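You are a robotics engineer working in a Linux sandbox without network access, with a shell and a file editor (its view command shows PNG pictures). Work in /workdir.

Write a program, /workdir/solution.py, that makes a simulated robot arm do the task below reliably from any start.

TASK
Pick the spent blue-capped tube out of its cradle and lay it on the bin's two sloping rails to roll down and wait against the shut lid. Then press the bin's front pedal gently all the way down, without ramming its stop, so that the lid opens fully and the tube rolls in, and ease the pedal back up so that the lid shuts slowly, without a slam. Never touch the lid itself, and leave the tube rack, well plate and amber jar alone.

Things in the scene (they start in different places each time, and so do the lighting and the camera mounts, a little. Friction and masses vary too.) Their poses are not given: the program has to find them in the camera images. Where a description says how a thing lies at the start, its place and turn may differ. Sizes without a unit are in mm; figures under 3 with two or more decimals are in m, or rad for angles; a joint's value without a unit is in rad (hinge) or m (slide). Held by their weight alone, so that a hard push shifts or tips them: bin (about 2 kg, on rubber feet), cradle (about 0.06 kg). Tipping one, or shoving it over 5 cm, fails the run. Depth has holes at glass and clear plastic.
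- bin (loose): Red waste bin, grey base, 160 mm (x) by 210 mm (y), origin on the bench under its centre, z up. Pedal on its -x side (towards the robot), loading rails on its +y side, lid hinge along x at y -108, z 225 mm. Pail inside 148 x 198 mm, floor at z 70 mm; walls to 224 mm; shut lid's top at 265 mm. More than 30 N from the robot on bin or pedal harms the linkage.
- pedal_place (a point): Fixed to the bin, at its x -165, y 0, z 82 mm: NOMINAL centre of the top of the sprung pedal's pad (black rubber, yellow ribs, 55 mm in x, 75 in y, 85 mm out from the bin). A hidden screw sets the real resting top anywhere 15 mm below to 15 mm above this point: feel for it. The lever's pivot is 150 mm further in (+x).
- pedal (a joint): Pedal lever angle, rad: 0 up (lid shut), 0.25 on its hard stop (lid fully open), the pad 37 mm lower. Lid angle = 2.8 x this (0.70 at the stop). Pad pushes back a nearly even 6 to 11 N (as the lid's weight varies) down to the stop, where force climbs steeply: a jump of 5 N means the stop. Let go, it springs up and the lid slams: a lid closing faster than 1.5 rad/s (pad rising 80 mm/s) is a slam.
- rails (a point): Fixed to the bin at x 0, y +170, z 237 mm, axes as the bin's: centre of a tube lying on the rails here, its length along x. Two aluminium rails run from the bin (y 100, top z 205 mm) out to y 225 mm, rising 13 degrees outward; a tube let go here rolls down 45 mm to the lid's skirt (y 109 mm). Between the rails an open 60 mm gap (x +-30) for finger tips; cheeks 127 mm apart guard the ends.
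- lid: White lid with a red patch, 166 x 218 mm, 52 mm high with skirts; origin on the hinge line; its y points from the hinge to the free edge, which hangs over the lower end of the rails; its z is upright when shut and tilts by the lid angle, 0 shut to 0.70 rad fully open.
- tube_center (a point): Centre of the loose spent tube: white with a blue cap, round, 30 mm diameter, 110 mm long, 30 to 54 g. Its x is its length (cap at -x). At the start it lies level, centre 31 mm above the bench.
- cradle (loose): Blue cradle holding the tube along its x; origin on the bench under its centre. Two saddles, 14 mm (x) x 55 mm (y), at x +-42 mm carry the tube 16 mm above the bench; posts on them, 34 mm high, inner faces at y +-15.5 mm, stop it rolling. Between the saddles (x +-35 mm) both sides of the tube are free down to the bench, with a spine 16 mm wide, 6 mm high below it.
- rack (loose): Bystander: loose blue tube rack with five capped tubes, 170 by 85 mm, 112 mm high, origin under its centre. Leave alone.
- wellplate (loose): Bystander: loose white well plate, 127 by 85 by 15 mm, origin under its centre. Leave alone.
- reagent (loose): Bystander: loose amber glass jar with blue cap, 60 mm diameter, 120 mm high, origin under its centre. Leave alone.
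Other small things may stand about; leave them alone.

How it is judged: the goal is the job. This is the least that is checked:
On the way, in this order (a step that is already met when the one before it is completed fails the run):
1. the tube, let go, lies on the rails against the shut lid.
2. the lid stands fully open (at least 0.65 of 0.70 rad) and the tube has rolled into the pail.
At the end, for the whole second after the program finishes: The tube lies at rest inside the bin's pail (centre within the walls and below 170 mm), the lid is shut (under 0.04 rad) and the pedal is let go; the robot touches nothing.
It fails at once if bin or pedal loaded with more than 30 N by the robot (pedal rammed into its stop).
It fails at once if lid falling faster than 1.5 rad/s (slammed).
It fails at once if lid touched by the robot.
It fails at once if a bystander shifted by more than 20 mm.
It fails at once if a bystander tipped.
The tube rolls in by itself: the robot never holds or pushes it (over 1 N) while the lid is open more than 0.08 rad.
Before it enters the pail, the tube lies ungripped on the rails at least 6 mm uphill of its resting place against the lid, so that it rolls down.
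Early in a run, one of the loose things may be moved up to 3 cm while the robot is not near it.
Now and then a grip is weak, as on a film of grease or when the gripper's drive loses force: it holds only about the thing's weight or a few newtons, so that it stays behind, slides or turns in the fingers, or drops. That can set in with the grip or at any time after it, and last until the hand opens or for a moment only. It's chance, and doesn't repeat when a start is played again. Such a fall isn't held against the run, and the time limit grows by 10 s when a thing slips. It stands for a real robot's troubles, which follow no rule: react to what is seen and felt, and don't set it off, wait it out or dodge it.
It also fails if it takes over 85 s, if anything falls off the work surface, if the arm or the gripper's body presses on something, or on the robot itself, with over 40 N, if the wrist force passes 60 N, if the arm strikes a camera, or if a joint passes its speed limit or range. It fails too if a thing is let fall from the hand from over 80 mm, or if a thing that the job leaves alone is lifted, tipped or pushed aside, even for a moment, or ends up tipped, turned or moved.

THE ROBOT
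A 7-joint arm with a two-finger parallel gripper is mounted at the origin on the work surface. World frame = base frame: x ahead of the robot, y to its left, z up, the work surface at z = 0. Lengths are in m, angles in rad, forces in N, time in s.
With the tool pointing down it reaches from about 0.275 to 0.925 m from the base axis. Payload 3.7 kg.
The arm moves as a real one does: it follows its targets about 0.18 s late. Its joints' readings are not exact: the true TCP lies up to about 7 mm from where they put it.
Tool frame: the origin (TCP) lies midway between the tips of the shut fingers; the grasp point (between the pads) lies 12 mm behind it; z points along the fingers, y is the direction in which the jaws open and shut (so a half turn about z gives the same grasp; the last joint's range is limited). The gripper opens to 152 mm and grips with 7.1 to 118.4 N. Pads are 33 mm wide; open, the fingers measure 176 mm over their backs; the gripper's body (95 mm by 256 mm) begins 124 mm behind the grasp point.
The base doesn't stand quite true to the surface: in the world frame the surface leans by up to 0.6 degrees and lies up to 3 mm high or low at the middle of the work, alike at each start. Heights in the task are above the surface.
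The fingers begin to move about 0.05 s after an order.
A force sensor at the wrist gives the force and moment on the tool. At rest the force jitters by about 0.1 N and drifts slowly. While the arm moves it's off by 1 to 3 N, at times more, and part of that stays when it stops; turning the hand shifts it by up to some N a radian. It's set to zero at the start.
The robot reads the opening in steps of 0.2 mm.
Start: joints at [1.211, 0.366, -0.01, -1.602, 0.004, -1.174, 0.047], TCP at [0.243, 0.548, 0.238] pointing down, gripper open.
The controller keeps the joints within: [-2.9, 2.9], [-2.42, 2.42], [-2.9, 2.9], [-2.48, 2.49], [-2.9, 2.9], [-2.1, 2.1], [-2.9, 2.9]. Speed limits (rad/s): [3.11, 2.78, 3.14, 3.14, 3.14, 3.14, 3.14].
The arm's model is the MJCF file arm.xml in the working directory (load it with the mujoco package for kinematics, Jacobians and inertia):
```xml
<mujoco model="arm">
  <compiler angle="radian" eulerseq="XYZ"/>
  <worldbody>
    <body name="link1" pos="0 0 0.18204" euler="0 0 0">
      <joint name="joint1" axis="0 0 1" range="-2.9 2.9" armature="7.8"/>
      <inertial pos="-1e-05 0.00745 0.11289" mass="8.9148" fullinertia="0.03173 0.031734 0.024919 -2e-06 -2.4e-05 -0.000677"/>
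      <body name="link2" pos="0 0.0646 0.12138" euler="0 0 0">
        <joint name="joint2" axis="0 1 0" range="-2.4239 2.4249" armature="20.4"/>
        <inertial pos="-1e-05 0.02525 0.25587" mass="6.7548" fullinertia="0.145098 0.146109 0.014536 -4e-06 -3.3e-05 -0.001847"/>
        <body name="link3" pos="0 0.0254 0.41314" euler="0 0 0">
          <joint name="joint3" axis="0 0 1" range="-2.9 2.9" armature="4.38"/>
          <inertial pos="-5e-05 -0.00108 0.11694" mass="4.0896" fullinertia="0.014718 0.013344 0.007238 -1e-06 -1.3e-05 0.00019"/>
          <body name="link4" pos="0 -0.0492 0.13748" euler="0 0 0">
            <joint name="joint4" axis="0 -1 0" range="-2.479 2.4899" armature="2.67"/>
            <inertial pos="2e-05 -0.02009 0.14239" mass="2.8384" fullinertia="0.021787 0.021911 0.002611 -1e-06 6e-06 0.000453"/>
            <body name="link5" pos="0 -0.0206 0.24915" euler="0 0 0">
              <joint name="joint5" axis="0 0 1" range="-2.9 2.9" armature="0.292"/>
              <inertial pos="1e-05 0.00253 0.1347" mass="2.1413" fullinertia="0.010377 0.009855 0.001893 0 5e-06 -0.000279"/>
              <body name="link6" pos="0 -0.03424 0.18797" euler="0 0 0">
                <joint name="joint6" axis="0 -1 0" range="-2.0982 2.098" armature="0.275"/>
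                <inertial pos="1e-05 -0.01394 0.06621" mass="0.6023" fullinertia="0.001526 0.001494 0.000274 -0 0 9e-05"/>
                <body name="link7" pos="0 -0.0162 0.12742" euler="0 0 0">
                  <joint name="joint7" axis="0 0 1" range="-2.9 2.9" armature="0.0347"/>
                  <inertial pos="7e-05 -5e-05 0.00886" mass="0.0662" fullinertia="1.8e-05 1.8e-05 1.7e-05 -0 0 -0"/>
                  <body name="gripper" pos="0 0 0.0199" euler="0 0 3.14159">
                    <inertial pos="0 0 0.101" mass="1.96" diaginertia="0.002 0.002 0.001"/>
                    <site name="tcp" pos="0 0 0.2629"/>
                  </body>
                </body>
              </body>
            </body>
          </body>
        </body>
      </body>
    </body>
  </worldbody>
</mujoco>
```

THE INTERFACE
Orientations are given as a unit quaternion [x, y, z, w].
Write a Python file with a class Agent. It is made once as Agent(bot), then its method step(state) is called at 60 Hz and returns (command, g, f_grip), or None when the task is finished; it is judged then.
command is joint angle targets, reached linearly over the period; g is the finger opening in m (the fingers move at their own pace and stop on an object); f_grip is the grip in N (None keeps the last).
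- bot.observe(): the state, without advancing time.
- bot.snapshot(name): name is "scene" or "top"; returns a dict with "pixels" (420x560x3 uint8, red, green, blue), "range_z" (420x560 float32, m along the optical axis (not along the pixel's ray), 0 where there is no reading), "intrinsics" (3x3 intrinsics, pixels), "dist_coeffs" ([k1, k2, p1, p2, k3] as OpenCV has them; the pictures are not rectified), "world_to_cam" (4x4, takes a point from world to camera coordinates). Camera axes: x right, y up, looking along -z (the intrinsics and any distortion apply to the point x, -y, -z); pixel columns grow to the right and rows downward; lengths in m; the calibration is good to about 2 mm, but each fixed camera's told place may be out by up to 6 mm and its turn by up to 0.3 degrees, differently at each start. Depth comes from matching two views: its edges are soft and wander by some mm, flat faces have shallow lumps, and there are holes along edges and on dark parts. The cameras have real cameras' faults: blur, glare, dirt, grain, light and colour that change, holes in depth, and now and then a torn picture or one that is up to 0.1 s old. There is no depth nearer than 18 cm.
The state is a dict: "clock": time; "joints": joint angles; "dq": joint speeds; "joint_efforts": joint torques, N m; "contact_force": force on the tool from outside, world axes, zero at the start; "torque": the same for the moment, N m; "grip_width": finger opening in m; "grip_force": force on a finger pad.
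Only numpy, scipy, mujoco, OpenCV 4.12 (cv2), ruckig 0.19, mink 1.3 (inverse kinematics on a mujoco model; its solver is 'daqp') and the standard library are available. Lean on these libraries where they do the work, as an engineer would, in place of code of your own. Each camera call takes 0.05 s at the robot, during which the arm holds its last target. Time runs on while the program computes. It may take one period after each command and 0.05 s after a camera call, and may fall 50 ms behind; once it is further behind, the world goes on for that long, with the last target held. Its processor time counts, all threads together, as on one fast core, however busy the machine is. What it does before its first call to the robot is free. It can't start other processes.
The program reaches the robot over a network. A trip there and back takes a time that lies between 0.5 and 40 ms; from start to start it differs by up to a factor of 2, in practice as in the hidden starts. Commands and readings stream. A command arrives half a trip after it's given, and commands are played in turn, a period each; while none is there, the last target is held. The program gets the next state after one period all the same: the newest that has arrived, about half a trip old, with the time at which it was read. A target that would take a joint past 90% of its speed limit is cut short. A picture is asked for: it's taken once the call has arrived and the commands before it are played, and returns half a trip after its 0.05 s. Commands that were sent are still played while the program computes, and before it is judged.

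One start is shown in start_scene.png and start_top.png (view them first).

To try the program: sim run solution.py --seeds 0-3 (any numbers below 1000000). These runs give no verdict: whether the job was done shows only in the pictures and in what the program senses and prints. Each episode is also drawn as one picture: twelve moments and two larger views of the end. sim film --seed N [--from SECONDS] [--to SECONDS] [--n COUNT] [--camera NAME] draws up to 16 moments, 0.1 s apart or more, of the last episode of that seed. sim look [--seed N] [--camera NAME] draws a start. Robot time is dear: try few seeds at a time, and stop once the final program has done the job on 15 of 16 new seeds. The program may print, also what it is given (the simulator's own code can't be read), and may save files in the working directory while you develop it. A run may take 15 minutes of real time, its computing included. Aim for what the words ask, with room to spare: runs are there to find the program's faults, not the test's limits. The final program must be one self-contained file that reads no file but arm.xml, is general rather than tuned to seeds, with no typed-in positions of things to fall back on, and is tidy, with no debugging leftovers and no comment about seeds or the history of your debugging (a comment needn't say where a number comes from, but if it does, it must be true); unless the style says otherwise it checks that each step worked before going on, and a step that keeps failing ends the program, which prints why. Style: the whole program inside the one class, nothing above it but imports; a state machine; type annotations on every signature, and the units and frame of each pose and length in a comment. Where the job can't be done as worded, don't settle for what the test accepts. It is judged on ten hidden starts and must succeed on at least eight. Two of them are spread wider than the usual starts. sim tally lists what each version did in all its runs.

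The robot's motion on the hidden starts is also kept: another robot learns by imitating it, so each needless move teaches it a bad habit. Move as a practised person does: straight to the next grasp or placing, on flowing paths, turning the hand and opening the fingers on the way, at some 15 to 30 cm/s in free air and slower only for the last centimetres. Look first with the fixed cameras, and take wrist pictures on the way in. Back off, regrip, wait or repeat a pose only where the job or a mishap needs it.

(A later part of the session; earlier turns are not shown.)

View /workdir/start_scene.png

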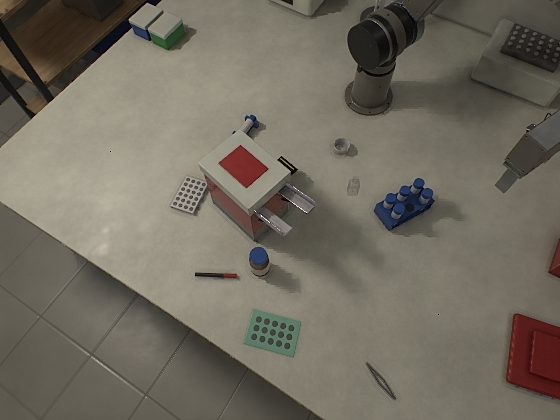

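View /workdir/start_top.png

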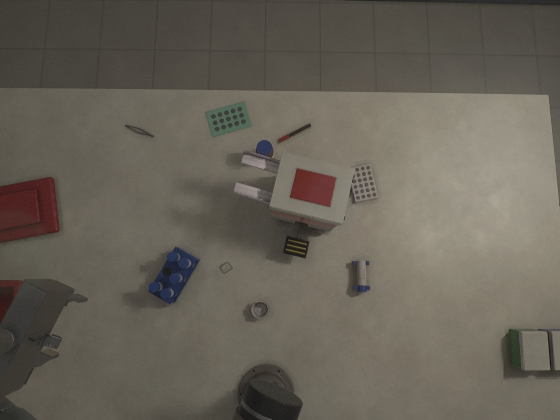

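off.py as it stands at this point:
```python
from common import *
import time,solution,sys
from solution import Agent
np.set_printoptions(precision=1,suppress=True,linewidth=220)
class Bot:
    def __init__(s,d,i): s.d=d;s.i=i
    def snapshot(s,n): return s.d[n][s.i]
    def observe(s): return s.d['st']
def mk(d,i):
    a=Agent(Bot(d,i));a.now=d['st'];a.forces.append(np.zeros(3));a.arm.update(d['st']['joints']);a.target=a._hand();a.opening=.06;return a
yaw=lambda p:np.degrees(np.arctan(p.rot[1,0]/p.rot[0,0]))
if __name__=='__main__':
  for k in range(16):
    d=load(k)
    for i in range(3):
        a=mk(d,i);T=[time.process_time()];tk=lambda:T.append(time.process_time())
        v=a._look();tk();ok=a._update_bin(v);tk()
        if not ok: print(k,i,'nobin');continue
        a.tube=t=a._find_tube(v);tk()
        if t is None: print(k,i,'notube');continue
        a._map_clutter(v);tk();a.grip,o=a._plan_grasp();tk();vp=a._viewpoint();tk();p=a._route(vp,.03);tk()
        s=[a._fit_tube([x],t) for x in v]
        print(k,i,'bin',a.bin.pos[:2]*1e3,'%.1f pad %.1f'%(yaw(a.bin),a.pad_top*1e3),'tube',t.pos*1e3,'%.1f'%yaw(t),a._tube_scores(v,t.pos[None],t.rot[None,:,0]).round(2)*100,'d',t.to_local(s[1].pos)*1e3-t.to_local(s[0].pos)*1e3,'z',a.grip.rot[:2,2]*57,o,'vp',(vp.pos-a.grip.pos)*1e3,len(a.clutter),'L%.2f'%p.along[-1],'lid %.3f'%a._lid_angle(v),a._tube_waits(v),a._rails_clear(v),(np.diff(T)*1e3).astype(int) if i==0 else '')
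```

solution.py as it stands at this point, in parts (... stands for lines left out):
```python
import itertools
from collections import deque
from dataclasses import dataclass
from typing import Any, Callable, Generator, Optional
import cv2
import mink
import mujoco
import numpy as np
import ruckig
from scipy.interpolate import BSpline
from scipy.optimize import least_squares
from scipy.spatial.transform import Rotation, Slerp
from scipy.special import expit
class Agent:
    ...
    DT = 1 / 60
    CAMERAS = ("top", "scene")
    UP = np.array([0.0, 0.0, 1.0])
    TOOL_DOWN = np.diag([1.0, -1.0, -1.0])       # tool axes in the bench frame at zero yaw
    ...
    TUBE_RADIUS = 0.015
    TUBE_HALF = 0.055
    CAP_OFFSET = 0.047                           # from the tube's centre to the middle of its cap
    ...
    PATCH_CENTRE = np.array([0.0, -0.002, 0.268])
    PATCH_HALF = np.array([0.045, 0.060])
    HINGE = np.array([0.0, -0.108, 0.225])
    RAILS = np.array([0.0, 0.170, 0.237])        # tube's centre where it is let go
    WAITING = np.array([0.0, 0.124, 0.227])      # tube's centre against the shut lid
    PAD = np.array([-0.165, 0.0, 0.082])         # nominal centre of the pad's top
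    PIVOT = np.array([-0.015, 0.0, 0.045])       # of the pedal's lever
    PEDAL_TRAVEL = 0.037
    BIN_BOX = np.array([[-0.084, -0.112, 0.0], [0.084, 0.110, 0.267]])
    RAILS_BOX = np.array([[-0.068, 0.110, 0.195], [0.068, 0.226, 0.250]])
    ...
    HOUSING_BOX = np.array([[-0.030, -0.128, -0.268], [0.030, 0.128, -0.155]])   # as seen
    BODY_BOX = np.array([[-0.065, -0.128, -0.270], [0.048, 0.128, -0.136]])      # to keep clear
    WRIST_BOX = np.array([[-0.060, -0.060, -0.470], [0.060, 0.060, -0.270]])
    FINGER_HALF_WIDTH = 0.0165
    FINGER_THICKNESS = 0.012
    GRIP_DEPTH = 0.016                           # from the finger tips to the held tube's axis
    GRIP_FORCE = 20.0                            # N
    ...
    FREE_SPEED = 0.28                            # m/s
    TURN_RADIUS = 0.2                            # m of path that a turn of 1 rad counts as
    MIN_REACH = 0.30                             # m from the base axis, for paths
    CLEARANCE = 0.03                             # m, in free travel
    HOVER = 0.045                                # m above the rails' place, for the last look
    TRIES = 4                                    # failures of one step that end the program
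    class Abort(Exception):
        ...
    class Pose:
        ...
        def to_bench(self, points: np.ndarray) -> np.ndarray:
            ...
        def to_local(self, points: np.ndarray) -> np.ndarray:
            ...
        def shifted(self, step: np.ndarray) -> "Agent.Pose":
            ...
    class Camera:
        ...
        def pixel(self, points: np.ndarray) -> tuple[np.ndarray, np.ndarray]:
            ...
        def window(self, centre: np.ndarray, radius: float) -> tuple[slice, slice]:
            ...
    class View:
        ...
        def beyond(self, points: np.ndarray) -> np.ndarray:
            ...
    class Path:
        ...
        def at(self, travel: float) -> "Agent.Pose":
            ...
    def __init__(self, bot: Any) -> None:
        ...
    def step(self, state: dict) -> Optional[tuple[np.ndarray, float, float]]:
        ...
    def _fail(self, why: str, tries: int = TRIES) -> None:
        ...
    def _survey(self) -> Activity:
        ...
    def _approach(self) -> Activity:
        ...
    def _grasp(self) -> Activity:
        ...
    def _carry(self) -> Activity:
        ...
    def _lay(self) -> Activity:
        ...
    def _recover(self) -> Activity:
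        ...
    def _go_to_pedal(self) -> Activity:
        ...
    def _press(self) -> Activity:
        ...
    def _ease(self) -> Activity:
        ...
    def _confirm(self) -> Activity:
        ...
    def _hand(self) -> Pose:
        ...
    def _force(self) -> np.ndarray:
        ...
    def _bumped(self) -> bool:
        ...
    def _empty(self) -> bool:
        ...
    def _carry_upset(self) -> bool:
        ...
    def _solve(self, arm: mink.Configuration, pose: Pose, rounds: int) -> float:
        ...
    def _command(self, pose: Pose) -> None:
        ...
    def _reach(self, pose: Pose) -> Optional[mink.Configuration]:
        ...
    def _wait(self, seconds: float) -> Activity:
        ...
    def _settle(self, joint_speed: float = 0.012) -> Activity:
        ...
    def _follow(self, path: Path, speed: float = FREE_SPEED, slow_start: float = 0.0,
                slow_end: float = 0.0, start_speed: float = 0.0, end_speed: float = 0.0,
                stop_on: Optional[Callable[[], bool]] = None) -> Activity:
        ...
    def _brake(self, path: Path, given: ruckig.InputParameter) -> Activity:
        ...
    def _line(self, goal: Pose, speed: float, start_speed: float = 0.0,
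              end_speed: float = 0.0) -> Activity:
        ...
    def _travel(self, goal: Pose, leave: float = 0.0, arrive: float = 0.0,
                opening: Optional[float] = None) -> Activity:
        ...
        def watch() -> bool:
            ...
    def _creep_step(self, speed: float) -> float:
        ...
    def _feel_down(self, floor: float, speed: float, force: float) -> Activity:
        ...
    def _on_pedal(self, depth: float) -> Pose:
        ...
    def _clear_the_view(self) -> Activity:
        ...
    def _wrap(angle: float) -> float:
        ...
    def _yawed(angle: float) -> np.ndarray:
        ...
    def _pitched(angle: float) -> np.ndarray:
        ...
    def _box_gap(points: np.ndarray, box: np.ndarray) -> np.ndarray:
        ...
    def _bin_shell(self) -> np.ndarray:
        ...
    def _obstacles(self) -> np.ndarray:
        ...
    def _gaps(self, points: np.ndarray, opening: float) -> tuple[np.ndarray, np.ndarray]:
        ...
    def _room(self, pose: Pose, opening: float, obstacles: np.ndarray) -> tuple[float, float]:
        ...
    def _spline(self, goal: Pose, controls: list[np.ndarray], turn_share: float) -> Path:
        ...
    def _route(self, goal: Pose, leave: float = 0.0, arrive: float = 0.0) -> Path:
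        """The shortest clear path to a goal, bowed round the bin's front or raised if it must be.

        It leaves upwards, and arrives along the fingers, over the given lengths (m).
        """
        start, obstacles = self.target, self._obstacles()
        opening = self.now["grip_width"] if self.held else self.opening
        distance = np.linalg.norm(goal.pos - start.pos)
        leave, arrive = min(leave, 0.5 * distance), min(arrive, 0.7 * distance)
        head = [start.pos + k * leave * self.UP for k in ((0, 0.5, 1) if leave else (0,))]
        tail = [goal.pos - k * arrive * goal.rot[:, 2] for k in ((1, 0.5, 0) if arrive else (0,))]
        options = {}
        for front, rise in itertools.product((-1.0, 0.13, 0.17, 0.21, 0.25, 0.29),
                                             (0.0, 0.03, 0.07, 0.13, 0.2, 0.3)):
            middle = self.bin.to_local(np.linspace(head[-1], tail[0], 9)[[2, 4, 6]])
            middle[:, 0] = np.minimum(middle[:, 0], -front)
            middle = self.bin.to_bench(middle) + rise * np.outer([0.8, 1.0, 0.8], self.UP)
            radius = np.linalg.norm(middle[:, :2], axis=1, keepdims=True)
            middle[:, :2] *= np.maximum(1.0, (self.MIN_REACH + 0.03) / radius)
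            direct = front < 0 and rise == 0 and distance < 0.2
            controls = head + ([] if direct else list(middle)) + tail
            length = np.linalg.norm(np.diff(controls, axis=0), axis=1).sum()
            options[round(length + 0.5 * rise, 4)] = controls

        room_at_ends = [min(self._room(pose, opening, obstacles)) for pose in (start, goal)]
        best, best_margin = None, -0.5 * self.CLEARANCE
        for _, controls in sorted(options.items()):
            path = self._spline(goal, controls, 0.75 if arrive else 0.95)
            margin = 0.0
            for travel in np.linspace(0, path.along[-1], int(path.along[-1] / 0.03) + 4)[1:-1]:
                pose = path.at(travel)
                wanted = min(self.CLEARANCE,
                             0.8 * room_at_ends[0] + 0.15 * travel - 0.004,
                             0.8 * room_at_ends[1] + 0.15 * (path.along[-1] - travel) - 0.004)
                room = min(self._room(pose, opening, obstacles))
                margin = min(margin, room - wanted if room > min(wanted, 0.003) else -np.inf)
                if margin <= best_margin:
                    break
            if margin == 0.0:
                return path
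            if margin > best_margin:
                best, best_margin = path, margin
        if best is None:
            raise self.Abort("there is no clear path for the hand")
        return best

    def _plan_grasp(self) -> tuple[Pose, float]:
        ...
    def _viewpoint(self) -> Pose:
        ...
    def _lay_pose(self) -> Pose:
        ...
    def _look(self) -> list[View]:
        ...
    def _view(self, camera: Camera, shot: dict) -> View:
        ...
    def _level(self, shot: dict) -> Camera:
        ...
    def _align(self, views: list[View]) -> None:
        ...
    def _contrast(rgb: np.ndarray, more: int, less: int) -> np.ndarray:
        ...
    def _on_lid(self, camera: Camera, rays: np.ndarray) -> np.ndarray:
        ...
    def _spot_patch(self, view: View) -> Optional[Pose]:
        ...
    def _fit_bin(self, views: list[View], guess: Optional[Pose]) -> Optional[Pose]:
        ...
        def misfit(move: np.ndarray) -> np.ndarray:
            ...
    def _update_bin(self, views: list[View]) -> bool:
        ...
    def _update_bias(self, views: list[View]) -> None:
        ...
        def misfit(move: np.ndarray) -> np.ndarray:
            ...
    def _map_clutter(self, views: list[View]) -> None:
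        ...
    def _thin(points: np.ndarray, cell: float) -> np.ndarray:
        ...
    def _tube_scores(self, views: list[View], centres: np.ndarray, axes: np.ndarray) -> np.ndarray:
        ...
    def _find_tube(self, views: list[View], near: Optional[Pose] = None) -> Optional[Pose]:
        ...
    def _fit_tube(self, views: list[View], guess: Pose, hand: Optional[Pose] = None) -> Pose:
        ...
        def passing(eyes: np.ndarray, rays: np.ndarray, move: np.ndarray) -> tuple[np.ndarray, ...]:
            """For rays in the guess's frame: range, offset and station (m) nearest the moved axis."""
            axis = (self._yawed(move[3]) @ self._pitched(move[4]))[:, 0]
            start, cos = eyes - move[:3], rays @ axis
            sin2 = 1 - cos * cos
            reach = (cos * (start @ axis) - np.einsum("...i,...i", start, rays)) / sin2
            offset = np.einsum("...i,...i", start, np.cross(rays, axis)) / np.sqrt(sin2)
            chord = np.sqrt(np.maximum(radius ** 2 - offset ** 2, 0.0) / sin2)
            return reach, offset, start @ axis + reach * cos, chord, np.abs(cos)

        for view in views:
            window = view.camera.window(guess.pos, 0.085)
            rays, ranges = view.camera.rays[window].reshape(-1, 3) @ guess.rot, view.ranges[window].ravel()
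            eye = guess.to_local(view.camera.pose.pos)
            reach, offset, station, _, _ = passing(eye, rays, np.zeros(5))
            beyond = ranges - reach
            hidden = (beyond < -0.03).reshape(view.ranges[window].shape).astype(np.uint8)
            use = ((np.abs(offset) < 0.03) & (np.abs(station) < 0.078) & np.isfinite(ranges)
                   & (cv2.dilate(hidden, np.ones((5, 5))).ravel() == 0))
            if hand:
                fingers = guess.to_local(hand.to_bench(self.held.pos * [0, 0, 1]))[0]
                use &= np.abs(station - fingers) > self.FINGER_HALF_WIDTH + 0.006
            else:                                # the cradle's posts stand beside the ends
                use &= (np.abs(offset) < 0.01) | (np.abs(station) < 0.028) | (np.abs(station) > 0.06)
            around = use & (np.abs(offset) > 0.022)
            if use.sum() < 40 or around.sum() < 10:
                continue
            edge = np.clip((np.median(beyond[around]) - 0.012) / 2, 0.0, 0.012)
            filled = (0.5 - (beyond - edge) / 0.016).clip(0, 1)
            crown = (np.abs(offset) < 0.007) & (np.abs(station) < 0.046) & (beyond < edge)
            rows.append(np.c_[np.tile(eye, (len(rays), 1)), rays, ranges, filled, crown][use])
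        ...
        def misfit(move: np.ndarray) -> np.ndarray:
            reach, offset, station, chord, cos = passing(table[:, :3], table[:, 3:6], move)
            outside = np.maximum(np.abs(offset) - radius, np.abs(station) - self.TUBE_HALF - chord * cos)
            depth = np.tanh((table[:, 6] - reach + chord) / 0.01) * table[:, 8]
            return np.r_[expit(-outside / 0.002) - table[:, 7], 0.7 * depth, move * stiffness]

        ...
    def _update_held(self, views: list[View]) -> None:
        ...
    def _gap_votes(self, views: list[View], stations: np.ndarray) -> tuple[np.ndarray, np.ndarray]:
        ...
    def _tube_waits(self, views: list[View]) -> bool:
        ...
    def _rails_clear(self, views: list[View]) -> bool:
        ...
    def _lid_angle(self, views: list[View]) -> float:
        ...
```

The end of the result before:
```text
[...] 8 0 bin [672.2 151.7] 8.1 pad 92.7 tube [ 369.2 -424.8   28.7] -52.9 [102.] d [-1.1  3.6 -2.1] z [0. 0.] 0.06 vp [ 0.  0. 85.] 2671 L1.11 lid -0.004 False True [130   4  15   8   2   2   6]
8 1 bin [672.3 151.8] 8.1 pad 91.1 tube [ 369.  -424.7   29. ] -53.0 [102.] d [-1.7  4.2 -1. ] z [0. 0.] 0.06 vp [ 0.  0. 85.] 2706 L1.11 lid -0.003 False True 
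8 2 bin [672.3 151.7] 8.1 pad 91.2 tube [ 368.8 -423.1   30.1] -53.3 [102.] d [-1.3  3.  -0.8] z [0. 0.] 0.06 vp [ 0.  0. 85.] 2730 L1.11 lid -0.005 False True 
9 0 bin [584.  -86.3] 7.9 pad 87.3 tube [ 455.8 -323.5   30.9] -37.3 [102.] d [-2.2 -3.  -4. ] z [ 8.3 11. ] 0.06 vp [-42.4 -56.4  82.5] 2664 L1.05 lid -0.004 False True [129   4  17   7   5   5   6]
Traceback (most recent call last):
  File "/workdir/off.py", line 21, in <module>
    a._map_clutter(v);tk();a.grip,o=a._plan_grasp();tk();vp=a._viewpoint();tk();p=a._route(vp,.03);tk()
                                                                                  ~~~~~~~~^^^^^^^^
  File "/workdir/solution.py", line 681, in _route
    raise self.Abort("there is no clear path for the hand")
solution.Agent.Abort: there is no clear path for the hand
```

```bash
cd /workdir; python - <<'E'
s=open('solution.py').read()
def rep(a,b):
    global s
    assert s.count(a)==1,(s.count(a),a)
    s=s.replace(a,b)
rep('''        for front, rise in itertools.product((-1.0, 0.13, 0.17, 0.21, 0.25, 0.29),
                                             (0.0, 0.03, 0.07, 0.13, 0.2, 0.3)):
            middle = self.bin.to_local(np.linspace(head[-1], tail[0], 9)[[2, 4, 6]])
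''','''        for front, rise, shares in itertools.product(
                (-1.0, 0.14, 0.18, 0.22, 0.27), (0.0, 0.04, 0.09, 0.16, 0.26),
                ((0.25, 0.5, 0.75), (0.3, 0.65, 0.98), (0.02, 0.35, 0.7), (0.02, 0.5, 0.98))):
            middle = self.bin.to_local(head[-1] + np.outer(shares, tail[0] - head[-1]))
''')
rep("options[round(length + 0.5 * rise, 4)] = controls","options.setdefault(round(length + 0.3 * rise, 3), controls)")
rep('''        best, best_margin = None, -0.5 * self.CLEARANCE
''','''        best, best_margin, tight = None, -0.5 * self.CLEARANCE, 0.5
''')
rep('''            for travel in np.linspace(0, path.along[-1], int(path.along[-1] / 0.03) + 4)[1:-1]:
                pose = path.at(travel)
''','''            shares = np.linspace(0, 1, int(path.along[-1] / 0.025) + 4)[1:-1]
            for share in shares[np.argsort(np.abs(shares - tight))]:     # the tight spot first
                travel = share * path.along[-1]
                pose = path.at(travel)
''')
rep('''                if margin <= best_margin:
                    break
''','''                if margin <= best_margin:
                    tight = share
                    break
''')
rep("chord, np.abs(cos)","chord, cos")
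rep("/ 2, 0.0, 0.012)","/ 2, 0.0, 0.02)")
rep("rays, ranges, filled, crown][use])","rays, ranges, filled, crown,\n                              np.full(len(rays), edge)][use])")
rep('''            outside = np.maximum(np.abs(offset) - radius, np.abs(station) - self.TUBE_HALF - chord * cos)
''','''            # Seen aslant, the far end's top overhangs, and part of the near end's face shows.
            overhang = np.abs(cos) * np.where(station * cos > 0, chord, np.minimum(chord, table[:, 9]))
            outside = np.maximum(np.abs(offset) - radius, np.abs(station) - self.TUBE_HALF - overhang)
''')
open('solution.py','w').write(s)
E
OMP_NUM_THREADS=1 OPENBLAS_NUM_THREADS=1 python off.py | grep -v '^[0-9]* 2 '
```

```text
0 0 bin [ 638.3 -106.3] -14.0 pad 92.7 tube [ 455.  -456.2   29.4] 4.9 [102.] d [0.2 2.1 0.9] z [0. 0.] 0.06 vp [ 0. 40. 85.] 2799 L1.04 lid 0.000 False True [111   4  16   6   2   3   8]
0 1 bin [ 638.2 -106.3] -14.0 pad 91.0 tube [ 455.9 -455.5   29.4] 4.8 [102.] d [-1.2 -1.4 -2.2] z [0. 0.] 0.06 vp [ 0. 40. 85.] 2837 L1.04 lid -0.004 False True 
1 0 bin [659.9 -17. ] 2.4 pad 70.3 tube [ 358.9 -342.1   29.5] 33.8 [102.] d [-3.2  0.2  0.5] z [0. 0.] 0.06 vp [ 0.  0. 85.] 2758 L0.95 lid -0.003 False True [110   4  17   7   2   2   7]
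1 1 bin [659.9 -16.9] 2.4 pad 69.9 tube [ 357.7 -342.7   30.1] 32.7 [102.] d [-3.7 -0.5 -1.5] z [0. 0.] 0.06 vp [ 0.  0. 85.] 2790 L0.94 lid 0.000 False True 
2 0 bin [689.8  64.9] 12.8 pad 77.6 tube [ 456.9 -441.7   31.3] 1.2 [102.] d [-3.7 -3.7  0.4] z [0. 0.] 0.06 vp [ 0. 40. 85.] 2756 L1.03 lid 0.001 False True [118   4  19   7   2   3   8]
2 1 bin [689.8  65.1] 12.8 pad 76.1 tube [ 457.5 -441.7   31.1] 2.9 [102.] d [-3.3 -2.8 -0.5] z [0. 0.] 0.06 vp [ 0. 40. 85.] 2790 L1.03 lid 0.003 False True 
3 0 bin [647.9 -77.6] -11.7 pad 84.8 tube [ 567.8 -350.9   29.9] 6.6 [102.] d [-5.5 -0.1 -1.7] z [0. 0.] 0.06 vp [-30.   0.  85.] 2670 L1.03 lid 0.004 False True [126   4  17   6   2   4  43]
3 1 bin [648.  -77.5] -11.7 pad 85.0 tube [ 567.  -350.4   29.9] 9.1 [102.] d [-5.2  0.7 -0.7] z [0. 0.] 0.06 vp [-30.   0.  85.] 2722 L1.03 lid 0.006 False True 
4 0 bin [593.9  74.9] -12.2 pad 86.9 tube [ 482.7 -251.6   30.4] 39.6 [102.] d [-3.6  1.1 -0.1] z [0. 0.] 0.06 vp [ 0.  0. 85.] 3067 L0.88 lid -0.007 False True [127   4  14   7   2   1  27]
4 1 bin [593.8  74.8] -12.2 pad 85.9 tube [ 483.2 -250.6   32.1] 39.7 [90.] d [-3.6  1.5 -1.9] z [0. 0.] 0.06 vp [ 0.  0. 85.] 3029 L0.88 lid -0.007 False True 
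5 0 bin [627.8 -60.4] -6.3 pad 68.9 tube [ 502.1 -503.2   30.2] -37.2 [102.] d [ 3.8 -1.4 -1.2] z [0. 0.] 0.06 vp [ 0.  0. 85.] 2846 L1.18 lid -0.004 False True [131   4  18   7   2   1  20]
5 1 bin [627.9 -60.2] -6.2 pad 69.9 tube [ 501.9 -502.8   29.8] -37.0 [102.] d [ 4.9 -1.3 -0.7] z [0. 0.] 0.06 vp [ 0.  0. 85.] 2820 L1.18 lid -0.000 False True 
6 0 bin [618.6 -44.1] -3.4 pad 96.9 tube [ 427.6 -387.8   31. ] 26.4 [102.] d [-4.  -0.8 -1. ] z [0. 0.] 0.06 vp [ 0.  0. 85.] 2852 L0.99 lid -0.001 False True [134   4  19   8   2   2   8]
6 1 bin [618.6 -44.2] -3.3 pad 96.7 tube [ 427.6 -387.9   31. ] 24.8 [102.] d [-6.1 -0.2 -1.3] z [0. 0.] 0.06 vp [ 0.  0. 85.] 2882 L0.99 lid -0.001 False True 
7 0 bin [597.9 -93.9] -7.8 pad 75.5 tube [ 477.6 -468.7   31. ] -6.3 [102.] d [-1.4  3.   0.9] z [0. 0.] 0.06 vp [ 0.  0. 85.] 2640 L1.12 lid 0.003 False True [129   5  20   7   2   2  27]
7 1 bin [598.  -93.8] -7.8 pad 74.9 tube [ 478.  -468.9   30.6] -7.5 [102.] d [-3.2  3.  -1.8] z [0. 0.] 0.06 vp [ 0.  0. 85.] 2651 L1.12 lid 0.000 False True 
8 0 bin [672.2 151.7] 8.1 pad 92.7 tube [ 369.2 -424.6   28.4] -52.8 [102.] d [-0.8  3.5 -2.2] z [0. 0.] 0.06 vp [ 0.  0. 85.] 2671 L1.11 lid -0.004 False True [132   5  15   8   2   1   8]
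8 1 bin [672.3 151.8] 8.1 pad 91.1 tube [ 369.  -424.7   28.9] -53.1 [102.] d [-1.7  5.2 -1.4] z [0. 0.] 0.06 vp [ 0.  0. 85.] 2706 L1.11 lid -0.003 False True 
9 0 bin [584.  -86.3] 7.9 pad 87.3 tube [ 456.3 -323.7   30.6] -36.1 [102.] d [-1.1 -3.2 -4. ] z [ 8.1 11.1] 0.06 vp [-42.1 -56.6  82.5] 2664 L1.05 lid -0.004 False True [125   4  16   6   4   4   8]
9 1 bin [584.1 -86.1] 7.8 pad 87.8 tube [ 454.9 -323.6   30.9] -36.9 [102.] d [-0.3 -3.9 -5.2] z [-30.2  15.6] 0.06 vp [-75.  -63.3  68.3] 2777 L1.14 lid -0.001 False True 
10 0 bin [ 596.8 -152.5] -10.3 pad 81.8 tube [ 380.4 -271.8   29.2] 2.6 [101.] d [-2.1  4.   1.2] z [0. 0.] 0.06 vp [-90.  40.  85.] 2792 L0.86 lid -0.005 False True [108   4  17   7   2   6   7]
10 1 bin [ 596.9 -152.6] -10.2 pad 82.6 tube [ 378.2 -271.1   31.3] 2.7 [101.] d [-0.1  2.6 -1.2] z [0. 0.] 0.06 vp [-90.  40.  85.] 2763 L0.86 lid -0.002 False True 
11 0 bin [593.2  -9.2] -9.3 pad 76.0 tube [ 484.2 -298.9   31.3] 20.2 [102.] d [-0.3  2.7 -1.3] z [0. 0.] 0.06 vp [ 0.  0. 85.] 2764 L0.94 lid 0.002 False True [107   4  16   7   2   2  29]
11 1 bin [593.1  -9.2] -9.4 pad 76.5 tube [ 484.3 -297.8   31.2] 22.5 [102.] d [-0.2  1.  -0.6] z [0. 0.] 0.06 vp [ 0.  0. 85.] 2771 L0.93 lid 0.004 False True 
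12 0 bin [ 638. -105.] -13.5 pad 71.0 tube [ 471.9 -461.5   31.6] 9.8 [102.] d [-4.  -1.1  0.3] z [0. 0.] 0.06 vp [ 0. 40. 85.] 2884 L1.05 lid 0.002 False True [106   4  18   7   2   3   8]
12 1 bin [ 637.9 -105. ] -13.5 pad 71.1 tube [ 471.4 -461.1   31. ] 9.3 [101.] d [-5.4  1.3  0.2] z [0. 0.] 0.06 vp [ 0. 40. 85.] 2836 L1.05 lid 0.002 False True 
13 0 bin [660.9 -87.1] -6.8 pad 68.2 tube [ 502.1 -314.2   31.5] 35.6 [102.] d [-3.6  0.3  0.3] z [0. 0.] 0.06 vp [-60. -40.  85.] 2854 L0.96 lid -0.002 False True [109   5  20   8   2   5   8]
13 1 bin [660.9 -87.1] -6.8 pad 67.6 tube [ 502.5 -314.    31.4] 35.6 [102.] d [-2.3 -0.1 -0.5] z [0. 0.] 0.06 vp [-60. -40.  85.] 2777 L0.96 lid -0.002 False True 
14 0 bin [591.4  -7.4] 10.4 pad 85.1 tube [ 562.6 -293.4   31.2] 31.5 [102.] d [-3.  -0.3 -1.3] z [0. 0.] 0.06 vp [ 0.  0. 85.] 2774 L0.97 lid 0.002 False True [106   4  17   7   2   1  61]
14 1 bin [591.6  -7.3] 10.5 pad 85.1 tube [ 562.6 -292.9   32. ] 31.3 [102.] d [-3.3 -2.4 -0.7] z [0. 0.] 0.06 vp [ 0.  0. 85.] 2778 L0.97 lid -0.000 False True 
15 0 bin [596.9   9.3] -13.0 pad 84.4 tube [ 374.  -393.9   29.1] -23.4 [102.] d [-2.2  4.4  3.8] z [0. 0.] 0.06 vp [ 0.  0. 85.] 2803 L1.04 lid -0.002 False True [113   5  19   7   2   2   8]
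15 1 bin [597.    9.2] -13.0 pad 85.9 tube [ 375.4 -394.1   29.6] -21.8 [102.] d [-1.7  2.1  1.2] z [0. 0.] 0.06 vp [ 0.  0. 85.] 2887 L1.04 lid 0.001 False True
```

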